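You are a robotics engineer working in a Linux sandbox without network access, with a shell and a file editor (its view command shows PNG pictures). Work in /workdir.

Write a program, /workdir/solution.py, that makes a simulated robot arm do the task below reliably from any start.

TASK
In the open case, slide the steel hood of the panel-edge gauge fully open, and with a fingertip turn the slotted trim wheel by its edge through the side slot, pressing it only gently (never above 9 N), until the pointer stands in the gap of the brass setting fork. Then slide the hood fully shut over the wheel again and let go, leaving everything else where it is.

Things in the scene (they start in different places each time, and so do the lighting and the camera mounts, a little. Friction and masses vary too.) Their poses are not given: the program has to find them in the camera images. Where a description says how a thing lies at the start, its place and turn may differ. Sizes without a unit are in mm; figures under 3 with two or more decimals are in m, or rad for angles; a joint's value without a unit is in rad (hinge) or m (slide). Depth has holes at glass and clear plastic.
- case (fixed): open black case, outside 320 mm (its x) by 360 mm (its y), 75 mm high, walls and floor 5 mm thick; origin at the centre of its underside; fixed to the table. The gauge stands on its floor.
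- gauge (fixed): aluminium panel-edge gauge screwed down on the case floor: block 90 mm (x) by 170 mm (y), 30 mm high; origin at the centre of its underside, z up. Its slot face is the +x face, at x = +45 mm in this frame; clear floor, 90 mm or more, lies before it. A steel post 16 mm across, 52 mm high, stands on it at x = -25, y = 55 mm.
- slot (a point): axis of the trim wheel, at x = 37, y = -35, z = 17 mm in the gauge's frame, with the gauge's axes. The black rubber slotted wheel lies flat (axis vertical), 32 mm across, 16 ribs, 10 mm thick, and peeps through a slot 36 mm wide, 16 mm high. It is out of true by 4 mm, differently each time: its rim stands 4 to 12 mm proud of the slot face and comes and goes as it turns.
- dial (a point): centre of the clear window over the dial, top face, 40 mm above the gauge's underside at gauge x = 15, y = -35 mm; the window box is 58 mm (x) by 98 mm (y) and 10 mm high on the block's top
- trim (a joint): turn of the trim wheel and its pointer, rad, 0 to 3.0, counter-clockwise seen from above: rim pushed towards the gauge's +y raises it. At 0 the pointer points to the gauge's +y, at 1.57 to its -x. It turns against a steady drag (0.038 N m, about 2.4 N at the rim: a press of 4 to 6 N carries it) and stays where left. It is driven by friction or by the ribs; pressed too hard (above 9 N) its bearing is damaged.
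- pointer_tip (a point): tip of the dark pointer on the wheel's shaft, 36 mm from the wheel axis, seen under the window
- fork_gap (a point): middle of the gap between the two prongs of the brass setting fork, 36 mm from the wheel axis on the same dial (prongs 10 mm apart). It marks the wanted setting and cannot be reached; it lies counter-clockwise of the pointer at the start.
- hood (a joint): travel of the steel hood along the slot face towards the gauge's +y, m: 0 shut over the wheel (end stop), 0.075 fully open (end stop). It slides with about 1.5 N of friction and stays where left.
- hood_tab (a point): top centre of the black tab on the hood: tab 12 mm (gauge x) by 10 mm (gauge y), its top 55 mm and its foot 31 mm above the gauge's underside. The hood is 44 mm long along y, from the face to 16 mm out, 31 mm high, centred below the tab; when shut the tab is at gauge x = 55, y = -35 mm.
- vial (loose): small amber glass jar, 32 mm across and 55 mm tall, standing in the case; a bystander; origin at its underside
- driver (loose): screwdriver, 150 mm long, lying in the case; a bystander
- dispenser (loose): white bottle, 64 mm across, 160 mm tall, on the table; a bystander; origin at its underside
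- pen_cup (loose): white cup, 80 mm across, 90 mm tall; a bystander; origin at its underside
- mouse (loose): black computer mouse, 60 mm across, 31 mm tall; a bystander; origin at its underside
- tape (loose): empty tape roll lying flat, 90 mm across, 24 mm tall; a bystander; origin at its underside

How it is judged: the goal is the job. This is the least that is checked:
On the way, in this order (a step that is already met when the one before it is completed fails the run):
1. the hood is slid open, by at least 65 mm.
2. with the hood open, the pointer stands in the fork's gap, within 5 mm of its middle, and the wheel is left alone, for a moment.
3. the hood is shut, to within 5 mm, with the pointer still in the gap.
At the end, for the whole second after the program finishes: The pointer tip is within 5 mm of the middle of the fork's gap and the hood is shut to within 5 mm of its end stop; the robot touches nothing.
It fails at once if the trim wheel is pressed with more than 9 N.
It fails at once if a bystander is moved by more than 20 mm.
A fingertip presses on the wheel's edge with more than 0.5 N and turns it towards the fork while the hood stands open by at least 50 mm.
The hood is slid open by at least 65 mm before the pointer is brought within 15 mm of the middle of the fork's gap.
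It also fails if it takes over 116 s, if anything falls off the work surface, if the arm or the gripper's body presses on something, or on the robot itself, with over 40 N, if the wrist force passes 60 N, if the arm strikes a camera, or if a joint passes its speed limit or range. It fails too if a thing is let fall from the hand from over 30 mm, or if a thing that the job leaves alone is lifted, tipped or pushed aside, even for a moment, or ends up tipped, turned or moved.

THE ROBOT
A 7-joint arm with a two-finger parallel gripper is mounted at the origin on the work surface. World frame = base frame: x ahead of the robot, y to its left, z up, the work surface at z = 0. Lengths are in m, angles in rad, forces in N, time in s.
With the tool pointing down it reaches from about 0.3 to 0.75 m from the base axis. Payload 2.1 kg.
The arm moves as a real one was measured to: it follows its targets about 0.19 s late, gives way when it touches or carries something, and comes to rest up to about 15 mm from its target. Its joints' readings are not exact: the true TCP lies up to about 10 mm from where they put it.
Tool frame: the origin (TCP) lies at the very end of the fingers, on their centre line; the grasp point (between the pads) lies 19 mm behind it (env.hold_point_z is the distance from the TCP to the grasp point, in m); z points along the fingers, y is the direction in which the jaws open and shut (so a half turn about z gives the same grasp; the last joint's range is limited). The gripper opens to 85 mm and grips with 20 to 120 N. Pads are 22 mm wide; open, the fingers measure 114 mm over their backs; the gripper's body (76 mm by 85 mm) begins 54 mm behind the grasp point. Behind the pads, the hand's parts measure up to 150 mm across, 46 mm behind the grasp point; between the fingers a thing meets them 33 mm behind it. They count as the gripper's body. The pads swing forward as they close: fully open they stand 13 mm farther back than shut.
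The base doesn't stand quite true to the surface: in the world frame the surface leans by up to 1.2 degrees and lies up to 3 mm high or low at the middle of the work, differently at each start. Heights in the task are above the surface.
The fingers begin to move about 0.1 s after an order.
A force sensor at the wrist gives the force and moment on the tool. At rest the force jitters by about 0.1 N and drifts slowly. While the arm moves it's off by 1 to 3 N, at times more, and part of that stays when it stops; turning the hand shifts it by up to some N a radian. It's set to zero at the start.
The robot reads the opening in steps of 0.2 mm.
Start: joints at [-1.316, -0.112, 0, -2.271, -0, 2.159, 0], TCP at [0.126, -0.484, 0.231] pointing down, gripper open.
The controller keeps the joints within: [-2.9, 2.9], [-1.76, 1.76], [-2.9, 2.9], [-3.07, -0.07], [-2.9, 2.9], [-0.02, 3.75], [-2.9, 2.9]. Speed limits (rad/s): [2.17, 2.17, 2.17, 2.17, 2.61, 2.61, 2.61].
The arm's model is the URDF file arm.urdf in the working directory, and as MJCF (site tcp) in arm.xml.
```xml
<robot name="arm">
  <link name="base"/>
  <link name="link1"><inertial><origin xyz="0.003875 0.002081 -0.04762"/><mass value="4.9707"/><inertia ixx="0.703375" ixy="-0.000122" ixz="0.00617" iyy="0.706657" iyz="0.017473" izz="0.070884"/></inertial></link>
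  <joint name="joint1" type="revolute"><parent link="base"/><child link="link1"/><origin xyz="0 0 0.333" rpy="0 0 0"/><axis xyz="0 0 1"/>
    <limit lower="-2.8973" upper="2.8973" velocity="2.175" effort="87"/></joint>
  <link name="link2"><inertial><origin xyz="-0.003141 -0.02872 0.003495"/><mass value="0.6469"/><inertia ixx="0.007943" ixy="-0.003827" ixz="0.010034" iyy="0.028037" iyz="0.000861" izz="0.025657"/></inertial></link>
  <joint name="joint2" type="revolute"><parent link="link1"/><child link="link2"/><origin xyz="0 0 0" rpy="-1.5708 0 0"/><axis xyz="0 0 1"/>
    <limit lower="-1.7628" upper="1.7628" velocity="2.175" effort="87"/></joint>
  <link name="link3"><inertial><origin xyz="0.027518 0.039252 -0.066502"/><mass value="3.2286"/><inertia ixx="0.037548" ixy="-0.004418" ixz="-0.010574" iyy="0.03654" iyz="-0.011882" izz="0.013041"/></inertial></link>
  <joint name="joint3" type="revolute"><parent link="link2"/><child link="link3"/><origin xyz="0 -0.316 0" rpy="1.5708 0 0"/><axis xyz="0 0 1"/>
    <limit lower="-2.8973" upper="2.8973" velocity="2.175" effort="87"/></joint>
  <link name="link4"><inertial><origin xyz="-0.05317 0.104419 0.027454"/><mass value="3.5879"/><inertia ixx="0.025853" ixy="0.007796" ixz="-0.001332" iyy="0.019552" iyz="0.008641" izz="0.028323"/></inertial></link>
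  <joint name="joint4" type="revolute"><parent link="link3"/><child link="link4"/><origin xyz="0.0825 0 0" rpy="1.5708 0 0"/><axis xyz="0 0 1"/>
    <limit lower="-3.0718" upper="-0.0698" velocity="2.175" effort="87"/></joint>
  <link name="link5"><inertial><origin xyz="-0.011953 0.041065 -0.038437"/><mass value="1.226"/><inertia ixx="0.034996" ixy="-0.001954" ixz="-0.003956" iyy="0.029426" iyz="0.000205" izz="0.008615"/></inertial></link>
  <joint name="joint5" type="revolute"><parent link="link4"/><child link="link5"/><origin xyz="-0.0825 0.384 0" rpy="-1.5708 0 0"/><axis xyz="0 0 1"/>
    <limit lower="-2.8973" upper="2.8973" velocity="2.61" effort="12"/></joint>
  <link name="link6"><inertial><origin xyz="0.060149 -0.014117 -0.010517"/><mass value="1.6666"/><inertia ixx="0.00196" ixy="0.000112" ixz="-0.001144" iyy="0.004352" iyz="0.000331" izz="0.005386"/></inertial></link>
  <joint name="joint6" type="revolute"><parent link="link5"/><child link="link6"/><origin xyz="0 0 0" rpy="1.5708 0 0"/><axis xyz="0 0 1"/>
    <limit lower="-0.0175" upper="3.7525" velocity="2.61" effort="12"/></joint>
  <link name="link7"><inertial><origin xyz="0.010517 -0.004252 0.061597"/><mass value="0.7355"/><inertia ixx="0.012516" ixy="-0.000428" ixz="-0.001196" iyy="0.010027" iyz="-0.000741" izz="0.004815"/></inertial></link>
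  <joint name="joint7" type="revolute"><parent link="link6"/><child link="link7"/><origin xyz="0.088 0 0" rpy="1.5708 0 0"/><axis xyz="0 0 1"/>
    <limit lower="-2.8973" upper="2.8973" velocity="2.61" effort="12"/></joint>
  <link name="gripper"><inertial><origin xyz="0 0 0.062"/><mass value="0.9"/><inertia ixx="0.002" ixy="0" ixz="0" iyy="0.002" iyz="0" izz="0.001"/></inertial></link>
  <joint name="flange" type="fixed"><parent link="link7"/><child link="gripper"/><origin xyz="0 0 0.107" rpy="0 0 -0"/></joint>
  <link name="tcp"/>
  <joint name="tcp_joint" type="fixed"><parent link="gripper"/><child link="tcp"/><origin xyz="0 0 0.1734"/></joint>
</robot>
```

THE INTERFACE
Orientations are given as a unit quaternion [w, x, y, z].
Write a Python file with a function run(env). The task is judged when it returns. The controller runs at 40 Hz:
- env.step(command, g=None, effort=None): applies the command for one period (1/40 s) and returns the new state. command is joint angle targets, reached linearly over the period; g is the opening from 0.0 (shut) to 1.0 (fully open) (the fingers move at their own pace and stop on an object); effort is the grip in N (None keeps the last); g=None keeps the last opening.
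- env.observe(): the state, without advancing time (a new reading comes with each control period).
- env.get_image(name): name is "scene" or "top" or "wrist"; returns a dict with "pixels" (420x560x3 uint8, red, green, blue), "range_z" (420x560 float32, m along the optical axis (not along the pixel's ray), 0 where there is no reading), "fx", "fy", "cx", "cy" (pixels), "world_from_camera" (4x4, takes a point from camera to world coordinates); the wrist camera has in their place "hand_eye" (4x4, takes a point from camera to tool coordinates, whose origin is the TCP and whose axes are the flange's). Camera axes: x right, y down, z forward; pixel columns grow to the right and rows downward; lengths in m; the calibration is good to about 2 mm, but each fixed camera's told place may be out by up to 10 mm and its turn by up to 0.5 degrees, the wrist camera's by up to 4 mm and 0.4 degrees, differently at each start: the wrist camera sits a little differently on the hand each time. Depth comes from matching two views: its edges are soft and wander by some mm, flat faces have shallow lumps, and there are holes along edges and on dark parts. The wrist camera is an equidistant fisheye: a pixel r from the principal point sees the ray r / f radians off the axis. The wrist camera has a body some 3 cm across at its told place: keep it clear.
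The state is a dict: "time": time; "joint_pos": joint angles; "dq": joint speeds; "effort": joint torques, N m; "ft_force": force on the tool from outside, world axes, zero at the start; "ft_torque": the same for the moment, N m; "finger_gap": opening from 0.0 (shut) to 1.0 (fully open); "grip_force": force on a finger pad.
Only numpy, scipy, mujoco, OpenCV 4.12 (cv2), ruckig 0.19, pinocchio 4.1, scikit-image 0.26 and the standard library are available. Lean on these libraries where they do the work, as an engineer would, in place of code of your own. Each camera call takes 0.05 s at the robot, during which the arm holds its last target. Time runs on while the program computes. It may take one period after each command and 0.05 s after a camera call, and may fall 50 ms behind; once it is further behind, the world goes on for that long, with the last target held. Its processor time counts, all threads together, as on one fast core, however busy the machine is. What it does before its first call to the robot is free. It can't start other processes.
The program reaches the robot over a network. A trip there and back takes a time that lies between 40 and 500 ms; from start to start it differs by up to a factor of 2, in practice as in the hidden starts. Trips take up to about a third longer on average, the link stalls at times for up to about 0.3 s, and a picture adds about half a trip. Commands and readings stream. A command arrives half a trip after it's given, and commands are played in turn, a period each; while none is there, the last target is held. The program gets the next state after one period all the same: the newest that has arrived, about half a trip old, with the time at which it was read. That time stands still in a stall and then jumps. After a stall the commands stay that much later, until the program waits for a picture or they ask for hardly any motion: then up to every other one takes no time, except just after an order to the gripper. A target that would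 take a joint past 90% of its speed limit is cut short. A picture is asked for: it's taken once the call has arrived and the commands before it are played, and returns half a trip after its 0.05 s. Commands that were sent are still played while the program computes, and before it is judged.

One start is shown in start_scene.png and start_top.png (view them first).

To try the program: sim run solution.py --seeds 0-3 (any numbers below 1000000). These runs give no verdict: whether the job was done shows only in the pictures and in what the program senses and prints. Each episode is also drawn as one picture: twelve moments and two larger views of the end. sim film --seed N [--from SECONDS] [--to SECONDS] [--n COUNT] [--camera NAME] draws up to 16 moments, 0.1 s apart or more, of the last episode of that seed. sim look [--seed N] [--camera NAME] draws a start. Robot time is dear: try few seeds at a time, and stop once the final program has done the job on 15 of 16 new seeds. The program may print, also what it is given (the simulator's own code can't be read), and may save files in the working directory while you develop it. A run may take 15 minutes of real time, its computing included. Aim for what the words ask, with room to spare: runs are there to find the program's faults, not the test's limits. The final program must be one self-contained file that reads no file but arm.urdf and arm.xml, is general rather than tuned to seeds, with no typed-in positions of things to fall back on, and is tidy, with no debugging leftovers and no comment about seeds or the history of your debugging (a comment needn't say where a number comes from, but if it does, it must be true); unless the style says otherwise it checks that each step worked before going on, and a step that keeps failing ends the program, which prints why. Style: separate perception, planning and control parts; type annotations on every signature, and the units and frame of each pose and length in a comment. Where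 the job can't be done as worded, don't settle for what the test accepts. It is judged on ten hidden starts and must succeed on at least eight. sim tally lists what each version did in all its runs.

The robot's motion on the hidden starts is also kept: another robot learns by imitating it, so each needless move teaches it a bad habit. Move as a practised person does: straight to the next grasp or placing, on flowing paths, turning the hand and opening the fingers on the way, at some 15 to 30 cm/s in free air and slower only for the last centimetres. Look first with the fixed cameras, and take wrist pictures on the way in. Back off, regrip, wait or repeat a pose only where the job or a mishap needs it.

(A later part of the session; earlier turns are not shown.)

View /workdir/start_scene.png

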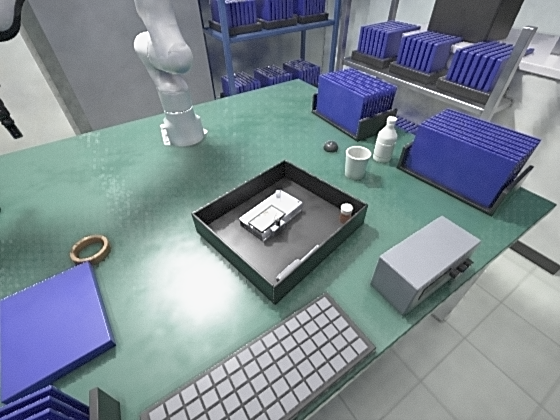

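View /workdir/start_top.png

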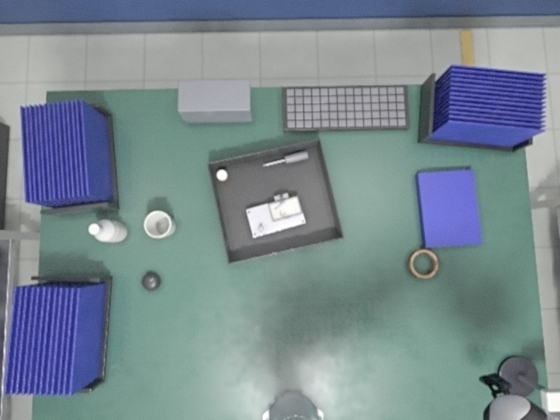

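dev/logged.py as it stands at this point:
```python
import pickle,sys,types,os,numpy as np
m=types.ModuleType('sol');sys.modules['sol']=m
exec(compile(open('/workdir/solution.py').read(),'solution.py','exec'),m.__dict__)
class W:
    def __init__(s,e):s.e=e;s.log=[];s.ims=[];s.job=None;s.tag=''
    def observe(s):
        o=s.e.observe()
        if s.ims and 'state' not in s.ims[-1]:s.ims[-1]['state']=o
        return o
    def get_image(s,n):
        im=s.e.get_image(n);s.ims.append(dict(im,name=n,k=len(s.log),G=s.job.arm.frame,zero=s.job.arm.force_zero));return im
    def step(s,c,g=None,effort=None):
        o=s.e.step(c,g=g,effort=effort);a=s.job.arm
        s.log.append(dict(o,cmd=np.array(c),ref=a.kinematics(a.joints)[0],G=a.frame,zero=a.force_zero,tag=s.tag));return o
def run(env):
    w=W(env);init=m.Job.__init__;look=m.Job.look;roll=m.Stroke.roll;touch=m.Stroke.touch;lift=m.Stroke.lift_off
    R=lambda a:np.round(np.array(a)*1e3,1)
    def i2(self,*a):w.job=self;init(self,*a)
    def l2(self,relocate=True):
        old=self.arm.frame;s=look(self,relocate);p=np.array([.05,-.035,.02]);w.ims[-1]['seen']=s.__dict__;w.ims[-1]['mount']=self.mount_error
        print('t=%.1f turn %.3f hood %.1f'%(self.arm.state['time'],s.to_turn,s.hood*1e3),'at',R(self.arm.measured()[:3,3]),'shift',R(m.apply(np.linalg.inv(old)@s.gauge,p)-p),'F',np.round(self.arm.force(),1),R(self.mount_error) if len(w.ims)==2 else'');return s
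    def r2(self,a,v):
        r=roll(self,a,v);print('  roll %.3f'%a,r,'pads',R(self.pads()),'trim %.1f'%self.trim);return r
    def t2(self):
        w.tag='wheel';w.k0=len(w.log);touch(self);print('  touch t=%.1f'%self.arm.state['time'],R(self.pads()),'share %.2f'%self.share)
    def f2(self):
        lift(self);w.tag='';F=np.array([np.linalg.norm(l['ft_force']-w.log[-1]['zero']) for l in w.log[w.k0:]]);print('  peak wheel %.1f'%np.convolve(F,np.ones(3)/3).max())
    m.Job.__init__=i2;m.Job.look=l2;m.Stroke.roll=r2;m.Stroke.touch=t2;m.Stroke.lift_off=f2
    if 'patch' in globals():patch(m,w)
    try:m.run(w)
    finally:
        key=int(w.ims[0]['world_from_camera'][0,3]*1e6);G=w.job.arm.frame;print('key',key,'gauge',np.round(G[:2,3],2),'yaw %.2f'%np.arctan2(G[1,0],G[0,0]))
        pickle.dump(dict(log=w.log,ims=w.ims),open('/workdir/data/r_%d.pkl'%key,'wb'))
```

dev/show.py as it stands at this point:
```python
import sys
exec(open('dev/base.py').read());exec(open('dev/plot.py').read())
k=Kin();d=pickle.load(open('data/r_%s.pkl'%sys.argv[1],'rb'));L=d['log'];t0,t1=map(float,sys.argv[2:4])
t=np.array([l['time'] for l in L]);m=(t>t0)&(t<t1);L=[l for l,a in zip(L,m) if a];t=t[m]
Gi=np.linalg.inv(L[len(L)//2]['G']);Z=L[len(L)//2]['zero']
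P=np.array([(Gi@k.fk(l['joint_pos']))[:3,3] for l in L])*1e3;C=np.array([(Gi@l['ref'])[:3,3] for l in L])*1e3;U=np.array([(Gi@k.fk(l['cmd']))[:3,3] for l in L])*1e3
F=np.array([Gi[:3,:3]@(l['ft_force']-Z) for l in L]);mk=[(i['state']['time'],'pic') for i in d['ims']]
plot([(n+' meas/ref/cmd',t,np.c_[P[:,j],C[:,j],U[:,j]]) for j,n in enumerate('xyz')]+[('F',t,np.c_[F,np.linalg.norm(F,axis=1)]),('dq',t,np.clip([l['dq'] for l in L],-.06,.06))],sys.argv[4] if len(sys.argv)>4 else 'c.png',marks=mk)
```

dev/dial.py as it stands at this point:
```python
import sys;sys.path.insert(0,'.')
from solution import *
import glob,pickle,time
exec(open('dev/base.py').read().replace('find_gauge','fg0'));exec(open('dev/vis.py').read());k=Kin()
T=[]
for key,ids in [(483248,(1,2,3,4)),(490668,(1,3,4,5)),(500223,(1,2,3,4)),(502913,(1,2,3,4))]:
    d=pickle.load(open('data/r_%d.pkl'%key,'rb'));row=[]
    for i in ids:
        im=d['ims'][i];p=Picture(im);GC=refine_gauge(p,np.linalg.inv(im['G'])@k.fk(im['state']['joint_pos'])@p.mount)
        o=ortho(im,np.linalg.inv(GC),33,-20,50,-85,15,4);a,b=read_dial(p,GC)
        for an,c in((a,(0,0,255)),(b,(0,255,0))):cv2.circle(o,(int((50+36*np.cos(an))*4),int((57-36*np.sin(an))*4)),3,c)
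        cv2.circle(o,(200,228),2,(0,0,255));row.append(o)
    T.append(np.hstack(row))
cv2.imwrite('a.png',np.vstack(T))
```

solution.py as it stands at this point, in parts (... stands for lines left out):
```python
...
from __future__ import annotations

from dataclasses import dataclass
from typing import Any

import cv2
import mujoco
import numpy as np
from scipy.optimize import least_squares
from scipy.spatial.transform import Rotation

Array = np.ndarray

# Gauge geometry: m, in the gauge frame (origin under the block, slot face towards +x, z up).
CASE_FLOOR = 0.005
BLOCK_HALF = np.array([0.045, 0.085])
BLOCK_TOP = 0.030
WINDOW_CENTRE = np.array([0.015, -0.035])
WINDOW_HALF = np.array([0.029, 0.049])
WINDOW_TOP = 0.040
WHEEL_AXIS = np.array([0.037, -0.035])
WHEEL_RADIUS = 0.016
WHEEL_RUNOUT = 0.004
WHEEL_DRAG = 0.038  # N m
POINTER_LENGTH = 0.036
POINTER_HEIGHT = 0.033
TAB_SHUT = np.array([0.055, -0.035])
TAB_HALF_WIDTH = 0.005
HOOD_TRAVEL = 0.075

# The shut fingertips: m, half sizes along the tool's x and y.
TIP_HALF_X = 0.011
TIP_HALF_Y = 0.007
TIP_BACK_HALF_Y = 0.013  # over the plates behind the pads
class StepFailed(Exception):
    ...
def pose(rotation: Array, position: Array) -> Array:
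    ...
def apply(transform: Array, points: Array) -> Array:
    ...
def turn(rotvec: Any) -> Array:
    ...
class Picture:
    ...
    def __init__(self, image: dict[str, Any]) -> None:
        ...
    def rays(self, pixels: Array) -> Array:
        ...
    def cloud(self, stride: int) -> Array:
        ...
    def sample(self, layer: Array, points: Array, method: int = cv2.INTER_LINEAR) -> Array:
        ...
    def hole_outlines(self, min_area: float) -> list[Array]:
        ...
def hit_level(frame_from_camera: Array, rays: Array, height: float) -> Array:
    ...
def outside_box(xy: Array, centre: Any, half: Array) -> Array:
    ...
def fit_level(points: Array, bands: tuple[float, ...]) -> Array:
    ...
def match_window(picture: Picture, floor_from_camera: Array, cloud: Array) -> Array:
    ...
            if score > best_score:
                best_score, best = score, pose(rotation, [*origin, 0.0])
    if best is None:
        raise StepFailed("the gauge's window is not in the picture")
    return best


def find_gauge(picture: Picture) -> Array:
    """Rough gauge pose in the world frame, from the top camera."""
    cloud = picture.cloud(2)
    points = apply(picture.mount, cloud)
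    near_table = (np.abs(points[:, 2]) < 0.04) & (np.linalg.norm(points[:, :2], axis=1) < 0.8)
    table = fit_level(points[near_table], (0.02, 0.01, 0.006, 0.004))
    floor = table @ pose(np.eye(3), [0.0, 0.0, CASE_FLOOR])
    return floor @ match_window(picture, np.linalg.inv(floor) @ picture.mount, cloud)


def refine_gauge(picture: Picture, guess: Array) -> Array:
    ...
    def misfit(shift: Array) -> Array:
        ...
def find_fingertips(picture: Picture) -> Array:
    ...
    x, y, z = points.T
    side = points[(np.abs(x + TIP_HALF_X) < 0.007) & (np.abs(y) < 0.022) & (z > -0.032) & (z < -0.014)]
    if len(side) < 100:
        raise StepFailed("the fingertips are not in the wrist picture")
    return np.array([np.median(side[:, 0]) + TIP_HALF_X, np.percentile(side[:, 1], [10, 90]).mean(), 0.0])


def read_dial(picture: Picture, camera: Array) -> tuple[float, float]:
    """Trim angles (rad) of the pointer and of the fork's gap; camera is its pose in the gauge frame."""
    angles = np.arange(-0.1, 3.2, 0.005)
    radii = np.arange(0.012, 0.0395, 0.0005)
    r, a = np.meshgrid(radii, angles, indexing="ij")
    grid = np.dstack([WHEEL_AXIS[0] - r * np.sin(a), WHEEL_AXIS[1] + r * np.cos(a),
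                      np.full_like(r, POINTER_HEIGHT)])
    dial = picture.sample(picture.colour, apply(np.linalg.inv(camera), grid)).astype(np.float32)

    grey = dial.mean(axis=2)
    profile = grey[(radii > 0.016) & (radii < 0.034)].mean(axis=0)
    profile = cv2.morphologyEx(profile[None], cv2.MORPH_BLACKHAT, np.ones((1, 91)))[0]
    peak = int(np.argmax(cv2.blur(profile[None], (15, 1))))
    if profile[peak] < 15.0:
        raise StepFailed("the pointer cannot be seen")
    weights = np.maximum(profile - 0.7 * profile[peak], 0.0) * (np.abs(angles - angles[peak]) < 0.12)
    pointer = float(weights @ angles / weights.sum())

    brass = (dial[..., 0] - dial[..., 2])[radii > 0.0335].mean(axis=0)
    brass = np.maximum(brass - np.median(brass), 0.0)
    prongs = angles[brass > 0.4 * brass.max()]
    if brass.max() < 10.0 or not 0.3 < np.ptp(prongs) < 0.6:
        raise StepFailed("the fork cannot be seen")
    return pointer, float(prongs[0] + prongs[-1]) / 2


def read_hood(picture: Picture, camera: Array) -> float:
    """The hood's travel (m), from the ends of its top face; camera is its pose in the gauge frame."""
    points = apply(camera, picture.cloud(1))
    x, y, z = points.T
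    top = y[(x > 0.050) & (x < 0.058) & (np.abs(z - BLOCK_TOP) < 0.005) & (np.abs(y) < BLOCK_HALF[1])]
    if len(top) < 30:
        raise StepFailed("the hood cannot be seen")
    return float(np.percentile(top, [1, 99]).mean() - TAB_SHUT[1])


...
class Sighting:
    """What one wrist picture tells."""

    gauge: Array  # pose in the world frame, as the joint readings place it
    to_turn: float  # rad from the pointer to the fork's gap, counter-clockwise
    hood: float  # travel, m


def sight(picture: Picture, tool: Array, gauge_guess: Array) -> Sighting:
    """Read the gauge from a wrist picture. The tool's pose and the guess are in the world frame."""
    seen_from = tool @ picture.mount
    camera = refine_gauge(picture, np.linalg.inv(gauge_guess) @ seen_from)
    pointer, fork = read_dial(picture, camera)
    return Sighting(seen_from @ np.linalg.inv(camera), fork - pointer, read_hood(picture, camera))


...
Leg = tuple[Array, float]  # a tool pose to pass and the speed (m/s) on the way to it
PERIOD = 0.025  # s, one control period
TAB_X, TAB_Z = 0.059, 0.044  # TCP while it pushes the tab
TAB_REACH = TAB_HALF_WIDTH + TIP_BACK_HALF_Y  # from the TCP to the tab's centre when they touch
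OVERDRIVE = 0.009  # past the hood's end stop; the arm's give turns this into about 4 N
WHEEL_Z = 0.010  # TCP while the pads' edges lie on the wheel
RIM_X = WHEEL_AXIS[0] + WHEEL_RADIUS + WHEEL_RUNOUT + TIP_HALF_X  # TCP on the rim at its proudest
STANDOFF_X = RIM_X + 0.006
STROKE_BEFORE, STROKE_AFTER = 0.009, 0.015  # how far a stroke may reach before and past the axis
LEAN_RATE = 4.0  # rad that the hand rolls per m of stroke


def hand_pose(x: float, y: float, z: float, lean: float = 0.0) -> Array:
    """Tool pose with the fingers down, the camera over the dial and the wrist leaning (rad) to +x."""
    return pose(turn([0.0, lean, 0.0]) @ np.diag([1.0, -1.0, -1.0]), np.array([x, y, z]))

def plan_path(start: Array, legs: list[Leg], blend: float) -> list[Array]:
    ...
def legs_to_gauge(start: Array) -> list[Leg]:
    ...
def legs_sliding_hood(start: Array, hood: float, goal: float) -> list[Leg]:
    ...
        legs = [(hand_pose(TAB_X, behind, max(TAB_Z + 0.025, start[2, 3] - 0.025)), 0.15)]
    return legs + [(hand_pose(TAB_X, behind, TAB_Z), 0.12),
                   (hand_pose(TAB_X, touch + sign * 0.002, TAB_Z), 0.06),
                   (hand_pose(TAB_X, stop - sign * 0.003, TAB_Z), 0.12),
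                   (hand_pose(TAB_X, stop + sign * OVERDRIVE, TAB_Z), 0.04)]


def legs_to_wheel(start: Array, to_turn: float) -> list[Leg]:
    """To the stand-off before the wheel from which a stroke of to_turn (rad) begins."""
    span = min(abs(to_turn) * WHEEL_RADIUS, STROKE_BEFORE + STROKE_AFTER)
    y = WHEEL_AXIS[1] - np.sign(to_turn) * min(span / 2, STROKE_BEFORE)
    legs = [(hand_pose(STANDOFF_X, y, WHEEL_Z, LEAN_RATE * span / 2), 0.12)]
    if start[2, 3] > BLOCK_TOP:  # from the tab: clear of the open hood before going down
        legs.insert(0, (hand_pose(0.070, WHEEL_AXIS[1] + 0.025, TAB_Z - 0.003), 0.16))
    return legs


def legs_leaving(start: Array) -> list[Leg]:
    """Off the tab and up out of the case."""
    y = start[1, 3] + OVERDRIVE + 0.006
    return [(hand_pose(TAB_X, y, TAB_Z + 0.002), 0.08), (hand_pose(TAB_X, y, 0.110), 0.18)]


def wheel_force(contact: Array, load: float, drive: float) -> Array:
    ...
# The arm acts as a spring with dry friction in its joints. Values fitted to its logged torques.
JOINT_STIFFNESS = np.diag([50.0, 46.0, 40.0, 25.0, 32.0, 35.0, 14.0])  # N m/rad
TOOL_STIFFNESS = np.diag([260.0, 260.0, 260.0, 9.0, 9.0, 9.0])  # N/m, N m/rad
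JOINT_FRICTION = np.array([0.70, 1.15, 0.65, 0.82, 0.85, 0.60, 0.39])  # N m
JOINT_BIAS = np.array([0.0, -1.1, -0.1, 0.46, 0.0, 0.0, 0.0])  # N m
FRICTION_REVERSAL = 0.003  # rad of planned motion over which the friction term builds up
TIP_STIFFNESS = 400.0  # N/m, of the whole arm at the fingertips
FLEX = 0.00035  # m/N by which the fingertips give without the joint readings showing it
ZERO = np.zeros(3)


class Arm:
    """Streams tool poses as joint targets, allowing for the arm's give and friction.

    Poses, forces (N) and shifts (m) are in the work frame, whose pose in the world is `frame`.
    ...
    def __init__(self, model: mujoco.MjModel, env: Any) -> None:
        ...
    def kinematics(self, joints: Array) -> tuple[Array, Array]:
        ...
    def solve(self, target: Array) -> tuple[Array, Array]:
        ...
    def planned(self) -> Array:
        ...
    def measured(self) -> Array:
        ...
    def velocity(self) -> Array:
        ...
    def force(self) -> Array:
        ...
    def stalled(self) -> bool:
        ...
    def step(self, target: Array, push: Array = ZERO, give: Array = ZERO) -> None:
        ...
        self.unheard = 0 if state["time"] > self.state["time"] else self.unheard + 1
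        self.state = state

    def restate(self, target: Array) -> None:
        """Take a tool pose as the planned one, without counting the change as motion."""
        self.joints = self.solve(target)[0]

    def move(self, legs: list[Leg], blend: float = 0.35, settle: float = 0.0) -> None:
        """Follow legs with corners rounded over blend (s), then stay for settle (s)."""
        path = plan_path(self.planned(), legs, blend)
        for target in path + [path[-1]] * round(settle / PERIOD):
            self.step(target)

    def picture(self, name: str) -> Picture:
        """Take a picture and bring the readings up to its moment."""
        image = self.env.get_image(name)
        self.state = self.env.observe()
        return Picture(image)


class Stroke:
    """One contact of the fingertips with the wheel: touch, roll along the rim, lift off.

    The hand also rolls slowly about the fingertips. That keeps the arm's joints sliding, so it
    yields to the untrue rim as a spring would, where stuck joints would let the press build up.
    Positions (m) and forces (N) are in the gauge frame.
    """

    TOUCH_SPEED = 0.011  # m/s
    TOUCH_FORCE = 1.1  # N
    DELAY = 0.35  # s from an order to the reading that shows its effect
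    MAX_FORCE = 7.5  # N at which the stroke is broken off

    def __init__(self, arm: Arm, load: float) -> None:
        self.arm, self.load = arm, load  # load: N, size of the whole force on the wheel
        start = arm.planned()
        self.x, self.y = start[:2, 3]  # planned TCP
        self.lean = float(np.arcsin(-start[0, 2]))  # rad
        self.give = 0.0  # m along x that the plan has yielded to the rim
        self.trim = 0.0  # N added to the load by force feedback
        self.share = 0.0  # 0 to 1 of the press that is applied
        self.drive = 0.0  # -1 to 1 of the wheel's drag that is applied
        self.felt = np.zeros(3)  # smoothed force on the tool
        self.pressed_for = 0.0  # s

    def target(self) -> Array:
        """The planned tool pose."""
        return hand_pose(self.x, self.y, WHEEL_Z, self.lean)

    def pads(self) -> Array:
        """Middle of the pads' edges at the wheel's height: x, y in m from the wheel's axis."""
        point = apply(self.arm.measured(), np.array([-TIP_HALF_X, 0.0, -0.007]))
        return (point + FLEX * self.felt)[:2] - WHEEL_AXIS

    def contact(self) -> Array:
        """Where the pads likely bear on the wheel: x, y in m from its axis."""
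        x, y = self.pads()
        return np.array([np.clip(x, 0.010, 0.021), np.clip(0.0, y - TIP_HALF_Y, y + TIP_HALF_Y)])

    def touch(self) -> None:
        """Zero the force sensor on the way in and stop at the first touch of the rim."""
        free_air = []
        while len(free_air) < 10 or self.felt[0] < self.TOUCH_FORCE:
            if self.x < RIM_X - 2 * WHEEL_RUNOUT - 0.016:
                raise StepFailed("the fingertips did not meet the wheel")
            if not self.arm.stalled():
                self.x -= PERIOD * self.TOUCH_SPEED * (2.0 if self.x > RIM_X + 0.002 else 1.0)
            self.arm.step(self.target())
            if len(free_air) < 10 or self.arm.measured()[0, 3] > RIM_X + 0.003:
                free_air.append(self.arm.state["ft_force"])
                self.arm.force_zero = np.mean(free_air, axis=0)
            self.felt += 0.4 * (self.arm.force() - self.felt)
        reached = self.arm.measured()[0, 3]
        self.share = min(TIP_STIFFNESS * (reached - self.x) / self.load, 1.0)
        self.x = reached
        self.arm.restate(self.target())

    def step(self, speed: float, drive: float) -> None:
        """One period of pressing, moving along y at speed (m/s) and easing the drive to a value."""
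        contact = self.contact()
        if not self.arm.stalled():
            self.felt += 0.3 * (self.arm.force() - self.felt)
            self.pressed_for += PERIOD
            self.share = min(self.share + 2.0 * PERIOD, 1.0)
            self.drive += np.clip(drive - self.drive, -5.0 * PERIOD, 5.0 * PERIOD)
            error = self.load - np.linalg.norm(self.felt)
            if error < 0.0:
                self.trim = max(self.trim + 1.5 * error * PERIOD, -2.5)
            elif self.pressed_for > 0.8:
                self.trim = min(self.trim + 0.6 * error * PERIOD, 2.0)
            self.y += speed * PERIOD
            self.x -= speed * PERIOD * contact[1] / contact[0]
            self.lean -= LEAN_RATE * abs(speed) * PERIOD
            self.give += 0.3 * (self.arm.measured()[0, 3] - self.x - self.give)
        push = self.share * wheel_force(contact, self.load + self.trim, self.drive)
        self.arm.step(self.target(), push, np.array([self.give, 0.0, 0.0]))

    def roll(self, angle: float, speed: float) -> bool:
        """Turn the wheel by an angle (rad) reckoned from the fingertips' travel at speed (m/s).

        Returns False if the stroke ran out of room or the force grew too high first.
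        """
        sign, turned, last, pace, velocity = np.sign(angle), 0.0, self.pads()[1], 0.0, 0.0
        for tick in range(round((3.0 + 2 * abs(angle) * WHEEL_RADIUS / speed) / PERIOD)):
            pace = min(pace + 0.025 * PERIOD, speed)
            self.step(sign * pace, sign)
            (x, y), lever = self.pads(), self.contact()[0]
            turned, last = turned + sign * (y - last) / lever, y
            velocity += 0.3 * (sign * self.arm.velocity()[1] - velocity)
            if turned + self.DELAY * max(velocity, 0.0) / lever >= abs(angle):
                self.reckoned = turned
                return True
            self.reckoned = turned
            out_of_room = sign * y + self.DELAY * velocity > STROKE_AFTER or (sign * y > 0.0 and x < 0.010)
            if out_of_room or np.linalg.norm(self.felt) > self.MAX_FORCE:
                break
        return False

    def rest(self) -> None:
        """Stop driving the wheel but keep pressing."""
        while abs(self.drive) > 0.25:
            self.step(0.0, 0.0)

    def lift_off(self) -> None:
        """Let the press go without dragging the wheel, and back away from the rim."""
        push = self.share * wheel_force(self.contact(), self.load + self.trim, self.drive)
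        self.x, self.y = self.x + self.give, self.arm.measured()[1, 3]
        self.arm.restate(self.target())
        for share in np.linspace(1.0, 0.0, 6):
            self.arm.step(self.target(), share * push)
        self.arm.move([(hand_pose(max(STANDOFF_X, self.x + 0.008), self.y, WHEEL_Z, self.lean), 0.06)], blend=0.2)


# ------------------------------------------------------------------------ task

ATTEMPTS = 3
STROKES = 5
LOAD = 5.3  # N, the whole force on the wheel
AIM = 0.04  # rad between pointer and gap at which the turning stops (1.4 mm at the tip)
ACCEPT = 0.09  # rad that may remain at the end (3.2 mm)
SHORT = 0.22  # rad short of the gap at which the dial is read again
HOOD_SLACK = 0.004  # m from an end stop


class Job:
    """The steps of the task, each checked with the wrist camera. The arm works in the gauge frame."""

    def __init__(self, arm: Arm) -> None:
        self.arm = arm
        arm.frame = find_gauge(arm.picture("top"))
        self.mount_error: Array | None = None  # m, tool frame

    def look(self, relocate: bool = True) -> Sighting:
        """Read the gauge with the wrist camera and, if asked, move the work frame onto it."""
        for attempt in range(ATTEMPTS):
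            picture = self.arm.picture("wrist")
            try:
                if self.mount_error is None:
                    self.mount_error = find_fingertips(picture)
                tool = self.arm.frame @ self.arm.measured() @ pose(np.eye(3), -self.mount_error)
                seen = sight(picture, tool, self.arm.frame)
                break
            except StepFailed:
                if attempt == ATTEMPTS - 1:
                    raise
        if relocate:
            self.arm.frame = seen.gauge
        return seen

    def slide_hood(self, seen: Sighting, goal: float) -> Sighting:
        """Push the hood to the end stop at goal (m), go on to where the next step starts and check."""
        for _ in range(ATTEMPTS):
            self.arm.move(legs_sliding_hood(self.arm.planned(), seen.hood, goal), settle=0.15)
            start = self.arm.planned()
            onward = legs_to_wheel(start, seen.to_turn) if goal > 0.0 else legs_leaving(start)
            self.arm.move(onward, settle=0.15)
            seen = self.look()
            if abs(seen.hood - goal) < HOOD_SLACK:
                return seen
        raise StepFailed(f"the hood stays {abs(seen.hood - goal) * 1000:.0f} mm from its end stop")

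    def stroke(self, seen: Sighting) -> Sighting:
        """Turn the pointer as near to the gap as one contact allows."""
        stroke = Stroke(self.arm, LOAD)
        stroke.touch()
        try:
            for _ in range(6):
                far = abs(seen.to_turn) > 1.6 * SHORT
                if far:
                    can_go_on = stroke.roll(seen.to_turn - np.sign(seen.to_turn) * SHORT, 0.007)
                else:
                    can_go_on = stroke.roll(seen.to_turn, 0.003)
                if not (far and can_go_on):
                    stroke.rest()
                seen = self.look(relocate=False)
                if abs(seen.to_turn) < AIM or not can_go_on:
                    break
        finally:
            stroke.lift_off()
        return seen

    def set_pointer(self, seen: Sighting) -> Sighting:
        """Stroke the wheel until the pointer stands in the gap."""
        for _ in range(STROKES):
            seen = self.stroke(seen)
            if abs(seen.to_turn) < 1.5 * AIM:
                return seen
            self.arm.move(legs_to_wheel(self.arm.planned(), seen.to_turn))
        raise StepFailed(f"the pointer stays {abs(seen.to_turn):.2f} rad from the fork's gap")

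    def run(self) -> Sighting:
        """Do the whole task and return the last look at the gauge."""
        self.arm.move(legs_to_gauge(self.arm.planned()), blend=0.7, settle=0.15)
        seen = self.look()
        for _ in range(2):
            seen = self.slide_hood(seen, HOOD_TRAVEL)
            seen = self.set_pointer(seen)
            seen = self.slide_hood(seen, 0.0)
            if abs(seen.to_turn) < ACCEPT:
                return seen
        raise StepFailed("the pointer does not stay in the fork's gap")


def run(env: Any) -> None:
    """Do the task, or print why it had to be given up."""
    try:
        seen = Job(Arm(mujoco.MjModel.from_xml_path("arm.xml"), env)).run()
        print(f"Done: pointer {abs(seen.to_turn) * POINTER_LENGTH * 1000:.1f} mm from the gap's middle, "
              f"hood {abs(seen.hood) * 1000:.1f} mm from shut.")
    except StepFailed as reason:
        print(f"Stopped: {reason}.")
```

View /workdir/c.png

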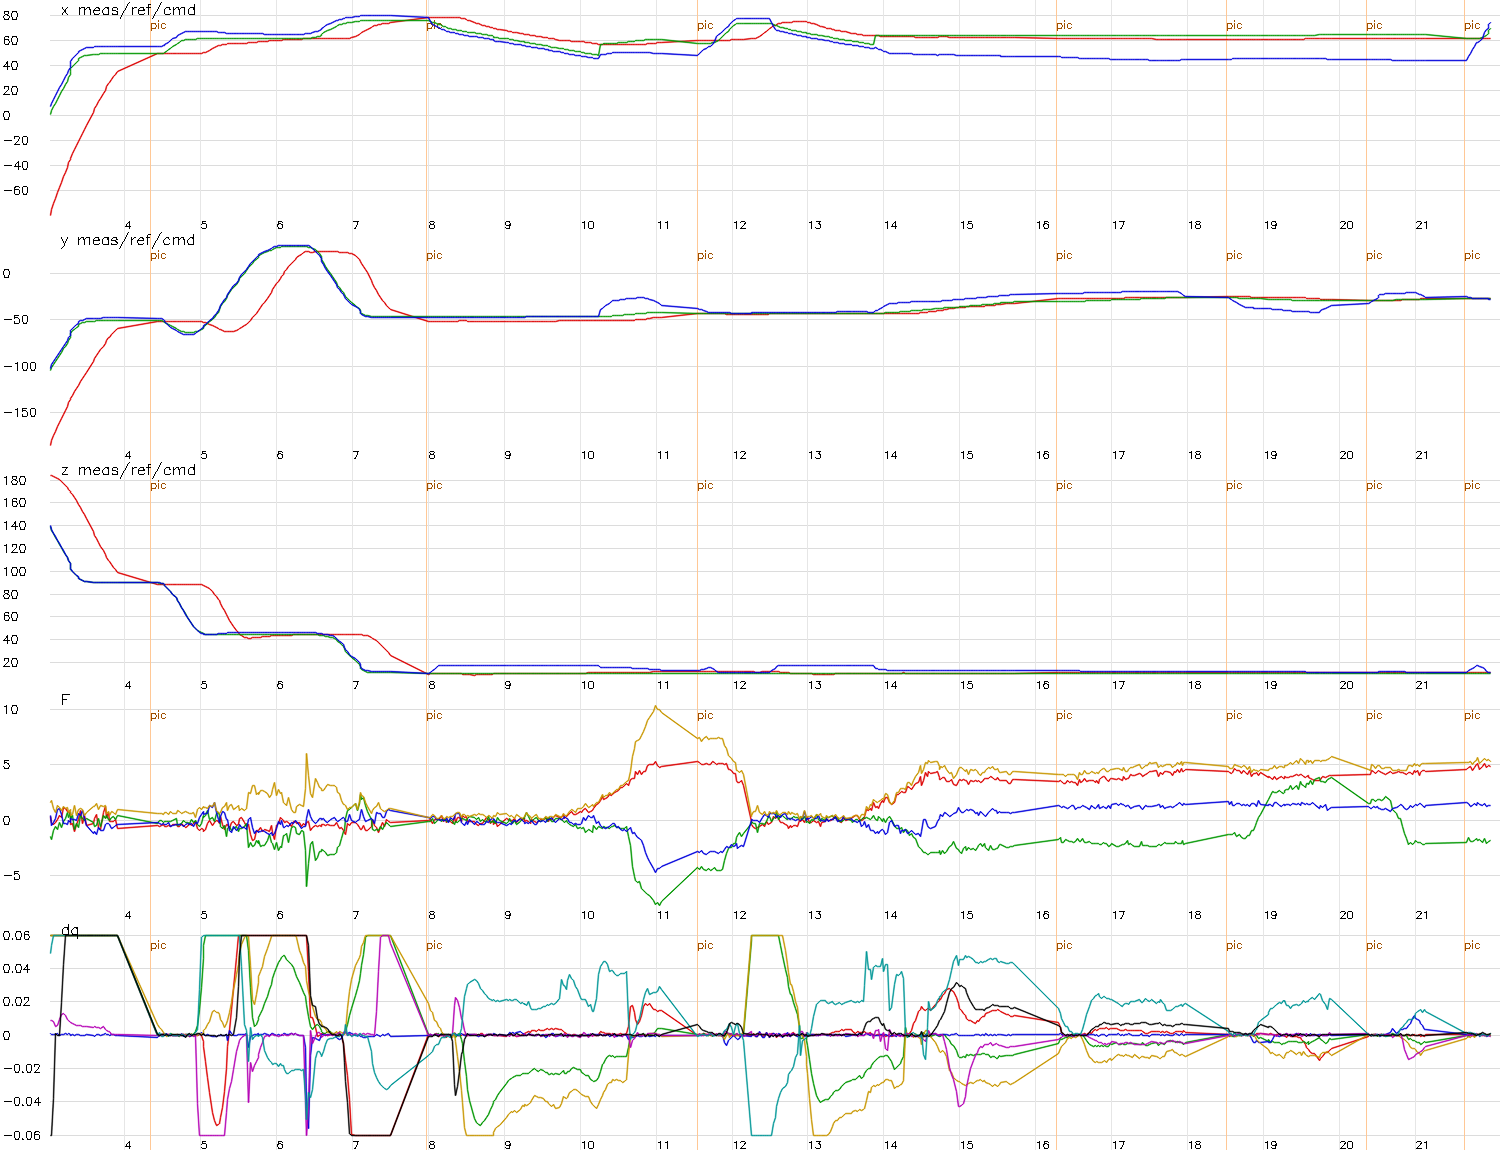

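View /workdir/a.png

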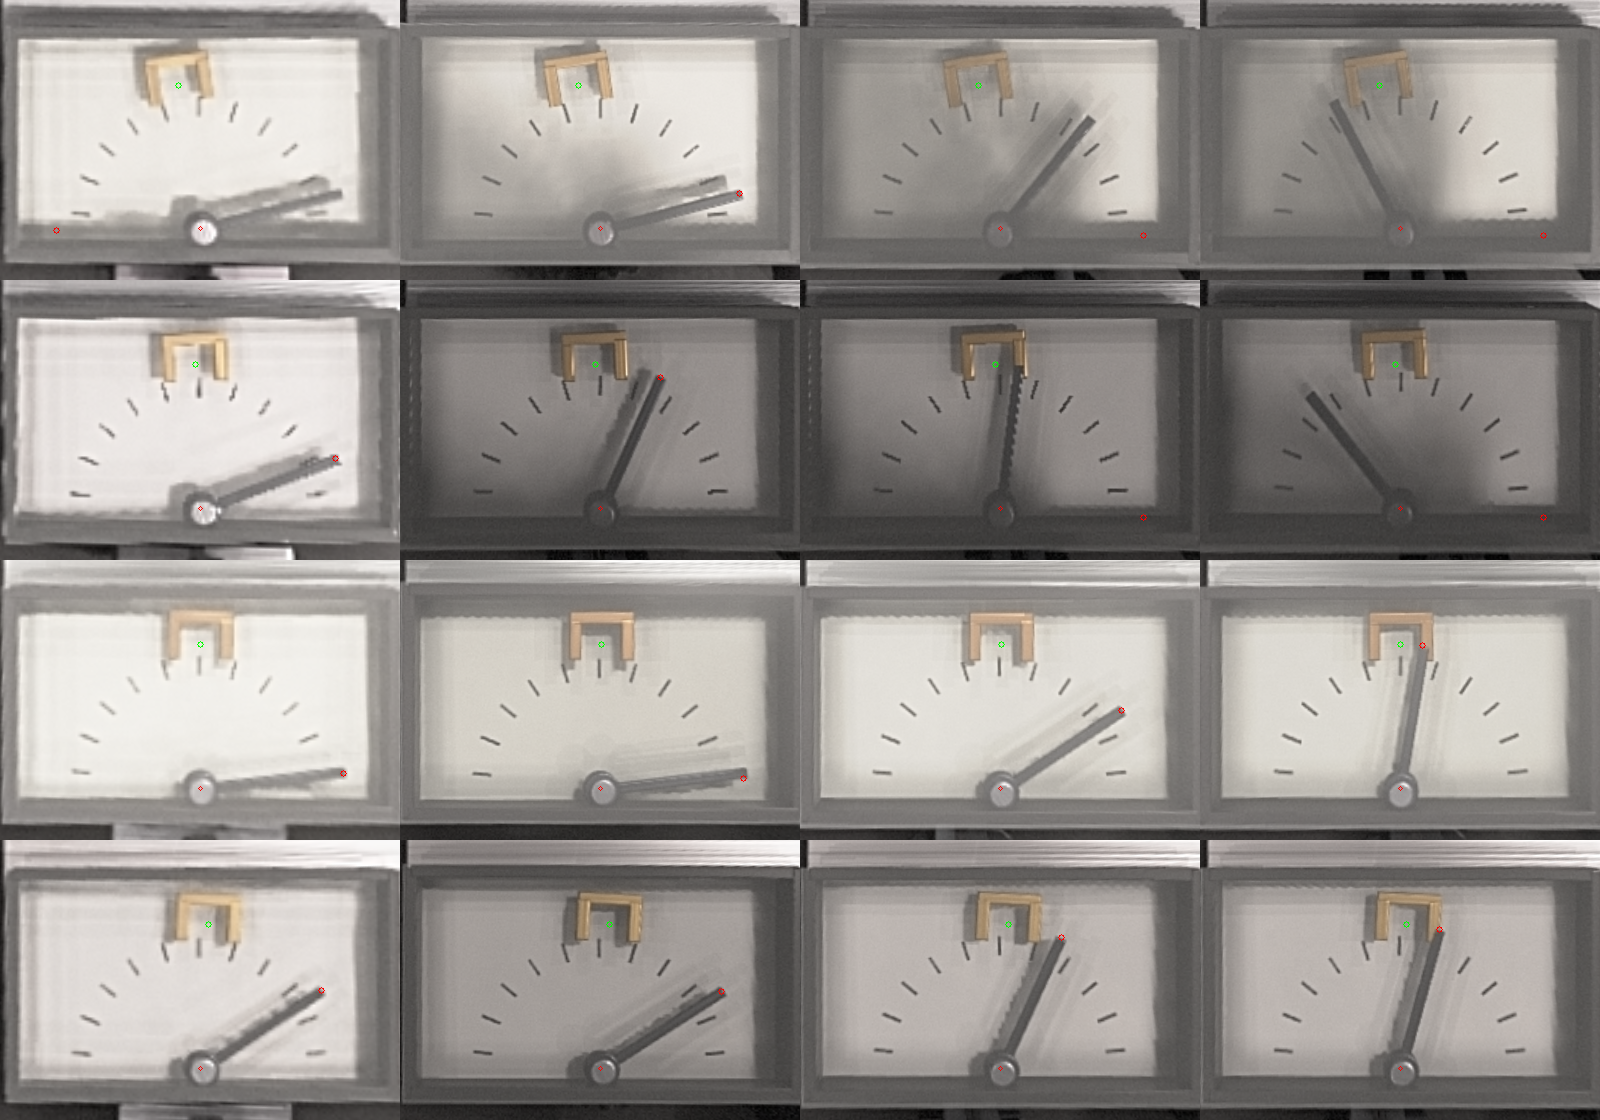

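```bash
cd /workdir; python - <<'E'
s=open('solution.py').read()
def rep(a,b):
    global s
    assert s.count(a)==1,(s.count(a),a)
    s=s.replace(a,b)
def between(a,b,new):
    global s
    i=s.index(a);j=s.index(b,i);s=s[:i]+new+s[j:]
between("def read_dial(","def read_hood(",'''def read_dial(picture: Picture, camera: Array) -> tuple[float, float]:
    """Trim angles (rad) of the pointer and of the fork's gap; camera is its pose in the gauge frame."""
    angles = np.arange(-0.08, 3.1, 0.005)
    radii = np.arange(0.016, 0.040, 0.0005)
    r, a = np.meshgrid(radii, angles, indexing="ij")
    grid = np.dstack([WHEEL_AXIS[0] - r * np.sin(a), WHEEL_AXIS[1] + r * np.cos(a),
                      np.full_like(r, POINTER_HEIGHT)])
    dial = picture.sample(picture.colour, apply(np.linalg.inv(camera), grid)).astype(np.float32)

    # The pointer is the deepest dark valley with light on both sides. The median along it drops
    # the short scale marks, and only the valley's floor is weighed, which drops its shadow.
    grey = np.median(dial[radii < POINTER_LENGTH - 0.001].mean(axis=2), axis=0)
    grey = gaussian_filter1d(np.log(grey + 1.0), 2.0)
    valley = black_tophat(np.pad(grey, 100, mode="edge"), 81)[100:-100]
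    peak = int(np.argmax(valley))
    if valley[peak] < 0.08:
        raise StepFailed("the pointer cannot be seen")
    near = np.abs(angles - angles[peak]) < 0.1
    weights = np.maximum(grey[near].min() + 0.3 * valley[peak] - grey[near], 0.0)
    pointer = float(weights @ angles[near] / weights.sum())

    # The prongs are the only yellow on the dial; they are read beyond the pointer's tip.
    brass = (dial[..., 0] - dial[..., 2])[radii > POINTER_LENGTH + 0.001].mean(axis=0)
    brass = gaussian_filter1d(brass - np.median(brass), 2.0)
    prongs = angles[brass > 0.4 * brass.max()]
    if brass.max() < 8.0 or not 0.3 < np.ptp(prongs) < 0.6:
        raise StepFailed("the fork cannot be seen")
    return pointer, float(prongs[0] + prongs[-1]) / 2


''')
rep("from scipy.optimize","from scipy.ndimage import black_tophat, gaussian_filter1d\nfrom scipy.optimize")
rep("POINTER_HEIGHT = 0.033","POINTER_HEIGHT = 0.034")
rep("STROKE_BEFORE, STROKE_AFTER = 0.009, 0.015","STROKE_BEFORE, STROKE_AFTER = 0.008, 0.016")
between("def legs_to_wheel(","def legs_leaving(",'''def stroke_start(to_turn: float) -> float:
    """The TCP's y (m) at which a stroke of to_turn (rad) first touches the wheel."""
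    return WHEEL_AXIS[1] - np.sign(to_turn) * min(abs(to_turn) * WHEEL_RADIUS / 2, STROKE_BEFORE)


def legs_to_wheel(start: Array, to_turn: float) -> list[Leg]:
    """To the stand-off before the wheel, a little behind the start of a stroke of to_turn (rad)."""
    y = stroke_start(to_turn) - np.sign(to_turn) * 0.002
    legs = [(hand_pose(STANDOFF_X, y, WHEEL_Z, START_LEAN), 0.11)]
    if start[2, 3] > BLOCK_TOP:  # from the tab: clear of the open hood before going down
        legs.insert(0, (hand_pose(0.070, WHEEL_AXIS[1] + 0.022, TAB_Z - 0.003), 0.16))
    return legs


''')
rep("LEAN_RATE = 4.0  # rad that the hand rolls per m of stroke","START_LEAN = -0.025  # rad\nLEAN_RATE = 4.0  # rad that the hand rolls away from the gauge per m of stroke")
rep("FLEX = 0.00035  # m/N by which the fingertips give without the joint readings showing it\n","")
rep("blend: float = 0.35, settle","blend: float = 0.45, settle")
between("class Stroke:","# ------------------------------------------------------------------------ task",'''class Stroke:
    """One contact of the fingertips with the wheel: touch, roll along the rim, lift off.

    Meanwhile the hand leans slowly away from the gauge, about the fingertips. The arm's joints are
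    then already sliding outwards, so the untrue rim cannot build up a press against their friction.
    Positions (m) and forces (N) are in the gauge frame.
    """

    LOAD = 5.0  # N, size of the whole force on the wheel
    MAX_LOAD = 7.2  # N at which the stroke is broken off
    TOUCH_FORCE = 1.1  # N
    TOUCH_SPEED = 0.011  # m/s
    DELAY = 0.35  # s from an order to the reading that shows its effect

    def __init__(self, arm: Arm) -> None:
        self.arm = arm
        start = arm.planned()
        self.x, self.y, self.z = start[:3, 3]  # planned TCP
        self.lean = START_LEAN  # rad
        self.give = 0.0  # m along x that the plan has yielded to the rim
        self.trim = 0.0  # N added to the load by force feedback
        self.share = 0.0  # 0 to 1 of the press that is applied
        self.drive = 0.0  # -1 to 1 of the wheel's drag that is applied
        self.felt = np.zeros(3)  # smoothed force on the tool
        self.pressed_for = 0.0  # s

    def target(self) -> Array:
        """The planned tool pose."""
        return hand_pose(self.x, self.y, self.z, self.lean)

    def pads(self) -> Array:
        """Middle of the pads' edges at the wheel's height: x, y in m from the wheel's axis."""
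        return apply(self.arm.measured(), np.array([-TIP_HALF_X, 0.0, -0.007]))[:2] - WHEEL_AXIS

    def contact(self) -> Array:
        """Where the pads likely bear on the wheel: x, y in m from its axis."""
        x, y = self.pads()
        return np.array([np.clip(x, 0.010, 0.021), np.clip(0.0, y - TIP_HALF_Y, y + TIP_HALF_Y)])

    def touch(self, y: float) -> None:
        """Go in to the rim at the TCP's y (m), zeroing the force sensor on the way, and press."""
        free_air = []
        while len(free_air) < 10 or self.felt[0] < self.TOUCH_FORCE:
            if self.x < RIM_X - 2 * WHEEL_RUNOUT - 0.016:
                raise StepFailed("the fingertips did not meet the wheel")
            if not self.arm.stalled():
                advance = PERIOD * self.TOUCH_SPEED
                self.x -= advance * (2.0 if self.x > RIM_X + 0.001 else 1.0)
                self.y += np.clip(y - self.y, -advance, advance)
                self.z += np.clip(WHEEL_Z - self.z, -advance, advance)
            self.arm.step(self.target())
            if len(free_air) < 10 or self.arm.measured()[0, 3] > RIM_X + 0.003:
                free_air.append(self.arm.state["ft_force"])
                self.arm.force_zero = np.mean(free_air, axis=0)
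            self.felt += 0.4 * (self.arm.force() - self.felt)
        reached = self.arm.measured()[0, 3]
        self.share = min(TIP_STIFFNESS * (reached - self.x) / self.LOAD, 1.0)
        self.x = reached
        self.arm.restate(self.target())
        while self.share < 1.0:
            self.step(0.0, 0.0)

    def step(self, speed: float, drive: float) -> None:
        """One period of pressing, moving along y at speed (m/s) and easing the drive to a value."""
        contact = self.contact()
        if not self.arm.stalled():
            self.felt += 0.3 * (self.arm.force() - self.felt)
            self.pressed_for += PERIOD
            self.share = min(self.share + 2.5 * PERIOD, 1.0)
            self.drive += np.clip(drive - self.drive, -4.0 * PERIOD, 4.0 * PERIOD)
            error = self.LOAD - np.linalg.norm(self.felt)
            if error < 0.0:
                self.trim = max(self.trim + 1.0 * error * PERIOD, -2.0)
            elif self.pressed_for > 0.9 and speed != 0.0:
                self.trim = min(self.trim + 0.7 * error * PERIOD, 1.5)
            self.y += speed * PERIOD
            self.x -= speed * PERIOD * contact[1] / contact[0]
            self.lean += LEAN_RATE * abs(speed) * PERIOD
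            self.give += 0.3 * (self.arm.measured()[0, 3] - self.x - self.give)
        push = self.share * wheel_force(contact, self.LOAD + self.trim, self.drive)
        self.arm.step(self.target(), push, np.array([self.give, 0.0, 0.0]))

    def roll(self, angle: float, speed: float) -> bool:
        """Turn the wheel by an angle (rad), reckoned from the fingertips' travel at speed (m/s).

        Returns False if the stroke ran out of room or time, or the force grew too high, first.
        """
        sign, turned, last, pace, velocity = np.sign(angle), 0.0, self.pads()[1], 0.0, 0.0
        arrived = False
        for _ in range(round((3.0 + 2 * abs(angle) * WHEEL_RADIUS / speed) / PERIOD)):
            pace = min(pace + 0.025 * PERIOD, speed)
            self.step(sign * pace, sign)
            (x, y), lever = self.pads(), self.contact()[0]
            turned, last = turned + sign * (y - last) / lever, y
            velocity += 0.3 * (sign * self.arm.velocity()[1] - velocity)
            unseen = self.DELAY * max(velocity, 0.0)
            arrived = turned + unseen / lever >= abs(angle)
            out_of_room = sign * y + unseen > STROKE_AFTER or (sign * y > 0.0 and x < 0.0095)
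            if arrived or out_of_room or np.linalg.norm(self.felt) > self.MAX_LOAD:
                break
        while abs(self.drive) > 0.3:
            self.step(0.0, 0.0)
        return arrived

    def lift_off(self) -> None:
        """Let the press go without dragging the wheel, and back away from the rim."""
        push = self.share * wheel_force(self.contact(), self.LOAD + self.trim, self.drive)
        self.x, self.y = self.x + self.give, self.arm.measured()[1, 3]
        self.arm.restate(self.target())
        clear = hand_pose(max(STANDOFF_X, self.x + 0.008), self.y, self.z, self.lean)
        for tick, target in enumerate(plan_path(self.target(), [(clear, 0.06)], blend=0.25)):
            self.arm.step(target, max(1.0 - tick / 6, 0.0) * push)


''')
between("ATTEMPTS = 3","def run(env",'''ATTEMPTS = 3
STROKES = 5
AIM = 0.045  # rad between pointer and gap at which the turning stops (1.6 mm at the tip)
ACCEPT = 0.09  # rad that may remain at the end (3.2 mm)
SHORT = 0.2  # rad short of the gap at which the dial is read again
HOOD_SLACK = 0.004  # m from an end stop


class Job:
    """The steps of the task, each checked with the wrist camera. The arm works in the gauge frame."""

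    def __init__(self, arm: Arm) -> None:
        self.arm = arm
        arm.frame = find_gauge(arm.picture("top"))
        self.mount_error: Array | None = None  # m, tool frame
        self.to_turn = 0.0  # rad from the pointer to the fork's gap, counter-clockwise
        self.hood = 0.0  # travel, m

    def sight(self) -> Sighting:
        """Read the gauge with the wrist camera; a picture that cannot be read is taken again."""
        for attempt in range(1, ATTEMPTS + 1):
            picture = self.arm.picture("wrist")
            try:
                if self.mount_error is None:
                    self.mount_error = find_fingertips(picture)
                tool = self.arm.frame @ self.arm.measured() @ pose(np.eye(3), -self.mount_error)
                return read_gauge(picture, tool, self.arm.frame)
            except StepFailed as reason:
                failure = reason
        raise failure

    def survey(self) -> None:
        """With the fingers clear of the gauge: update its pose, the pointer and the hood."""
        seen = self.sight()
        self.arm.frame, self.to_turn, self.hood = seen.gauge, seen.to_turn, seen.hood

    def slide_hood(self, goal: float) -> None:
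        """Push the hood to the end stop at goal (m), go on to where the next step starts and check."""
        for _ in range(ATTEMPTS):
            self.arm.move(legs_sliding_hood(self.arm.planned(), self.hood, goal), settle=0.1)
            start = self.arm.planned()
            self.arm.move(legs_to_wheel(start, self.to_turn) if goal > 0.0 else legs_leaving(start), settle=0.25)
            self.survey()
            if abs(self.hood - goal) < HOOD_SLACK:
                return
        raise StepFailed(f"the hood stays {abs(self.hood - goal) * 1000:.0f} mm from its end stop")

    def stroke_wheel(self) -> None:
        """Turn the pointer as near to the gap as one contact allows."""
        stroke = Stroke(self.arm)
        try:
            stroke.touch(stroke_start(self.to_turn))
            for _ in range(5):
                if abs(self.to_turn) > 1.8 * SHORT:
                    can_go_on = stroke.roll(self.to_turn - np.sign(self.to_turn) * SHORT, 0.007)
                else:
                    can_go_on = stroke.roll(self.to_turn, 0.003)
                self.to_turn = self.sight().to_turn
                if abs(self.to_turn) < AIM or not can_go_on:
                    break
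        finally:
            stroke.lift_off()

    def set_pointer(self) -> None:
        """Stroke the wheel until the pointer stands in the gap."""
        for _ in range(STROKES):
            self.stroke_wheel()
            if abs(self.to_turn) < 1.4 * AIM:
                return
            self.arm.move(legs_to_wheel(self.arm.planned(), self.to_turn), settle=0.2)
        raise StepFailed(f"the pointer stays {abs(self.to_turn):.2f} rad from the fork's gap")

    def run(self) -> None:
        """Do the whole task."""
        self.arm.move(legs_to_gauge(self.arm.planned()), blend=0.7, settle=0.2)
        self.survey()
        for _ in range(2):
            self.slide_hood(HOOD_TRAVEL)
            self.set_pointer()
            self.slide_hood(0.0)
            if abs(self.to_turn) < ACCEPT:
                return
        raise StepFailed("the pointer does not stay in the fork's gap")


''')
rep("def sight(picture","def read_gauge(picture")
rep('''        seen = Job(Arm(mujoco.MjModel.from_xml_path("arm.xml"), env)).run()
''','''        job = Job(Arm(mujoco.MjModel.from_xml_path("arm.xml"), env))
        job.run()
''')
s=s.replace("abs(seen.to_turn) * POINTER","abs(job.to_turn) * POINTER").replace("abs(seen.hood) * 1000","abs(job.hood) * 1000")
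open('solution.py','w').write(s)
l=open('dev/logged.py').read()
l=l.replace("m.Job.look","m.Job.sight").replace("def l2(self,relocate=True)","def l2(self)").replace("look(self,relocate)","look(self)").replace("def t2(self):","def t2(self,y):").replace("touch(self);","touch(self,y);")
open('dev/logged.py','w').write(l)
E
cat > dev/dial2.py <<'E'
import sys;sys.path.insert(0,'.')
from solution import *
import solution,glob,pickle,time
exec(open('dev/base.py').read().replace('find_gauge','fg0'));exec(open('dev/vis.py').read());k=Kin()
T=[]
for f in sys.argv[1:]:
    d=pickle.load(open(f,'rb'));out=[]
    for im in d['ims'][1:9]:
        p=Picture(im);GC=refine_gauge(p,np.linalg.inv(im['G'])@k.fk(im['state']['joint_pos'])@p.mount)
        o=ortho(im,np.linalg.inv(GC),34,-12,44,-75,5,2.5);a,b=read_dial(p,GC);out.append('%.3f/%.3f'%(a,b))
        for an,c in((a,(0,0,255)),(b,(0,255,0))):cv2.circle(o,(int((40+36*np.cos(an))*2.5*16),int((49-36*np.sin(an))*2.5*16)),24,c,-1,cv2.LINE_AA,4)
        T.append(o)
    print(*out)
while len(T)%8:T.append(T[0]*0)
cv2.imwrite('a.png',np.vstack([np.hstack(T[i:i+8]) for i in range(0,len(T),8)]))
E
python dev/dial2.py data/r_*
```

View /workdir/a.png

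```text
0.263/1.720 0.256/1.720 0.891/1.715 2.053/1.713 2.870/1.708 3.004/1.713 2.991/1.708 3.005/1.713
0.366/1.610 0.371/1.608 1.150/1.600 1.449/1.605 2.236/1.603 3.001/1.608 0.188/1.603 3.002/1.608
0.096/1.573 0.079/1.563 0.579/1.565 1.415/1.565 1.693/1.568 1.504/1.568 1.594/1.570 1.599/1.570
0.582/1.518 0.577/1.513 1.142/1.515 1.302/1.518 1.564/1.518 1.529/1.518 1.540/1.528 1.541/1.530
```

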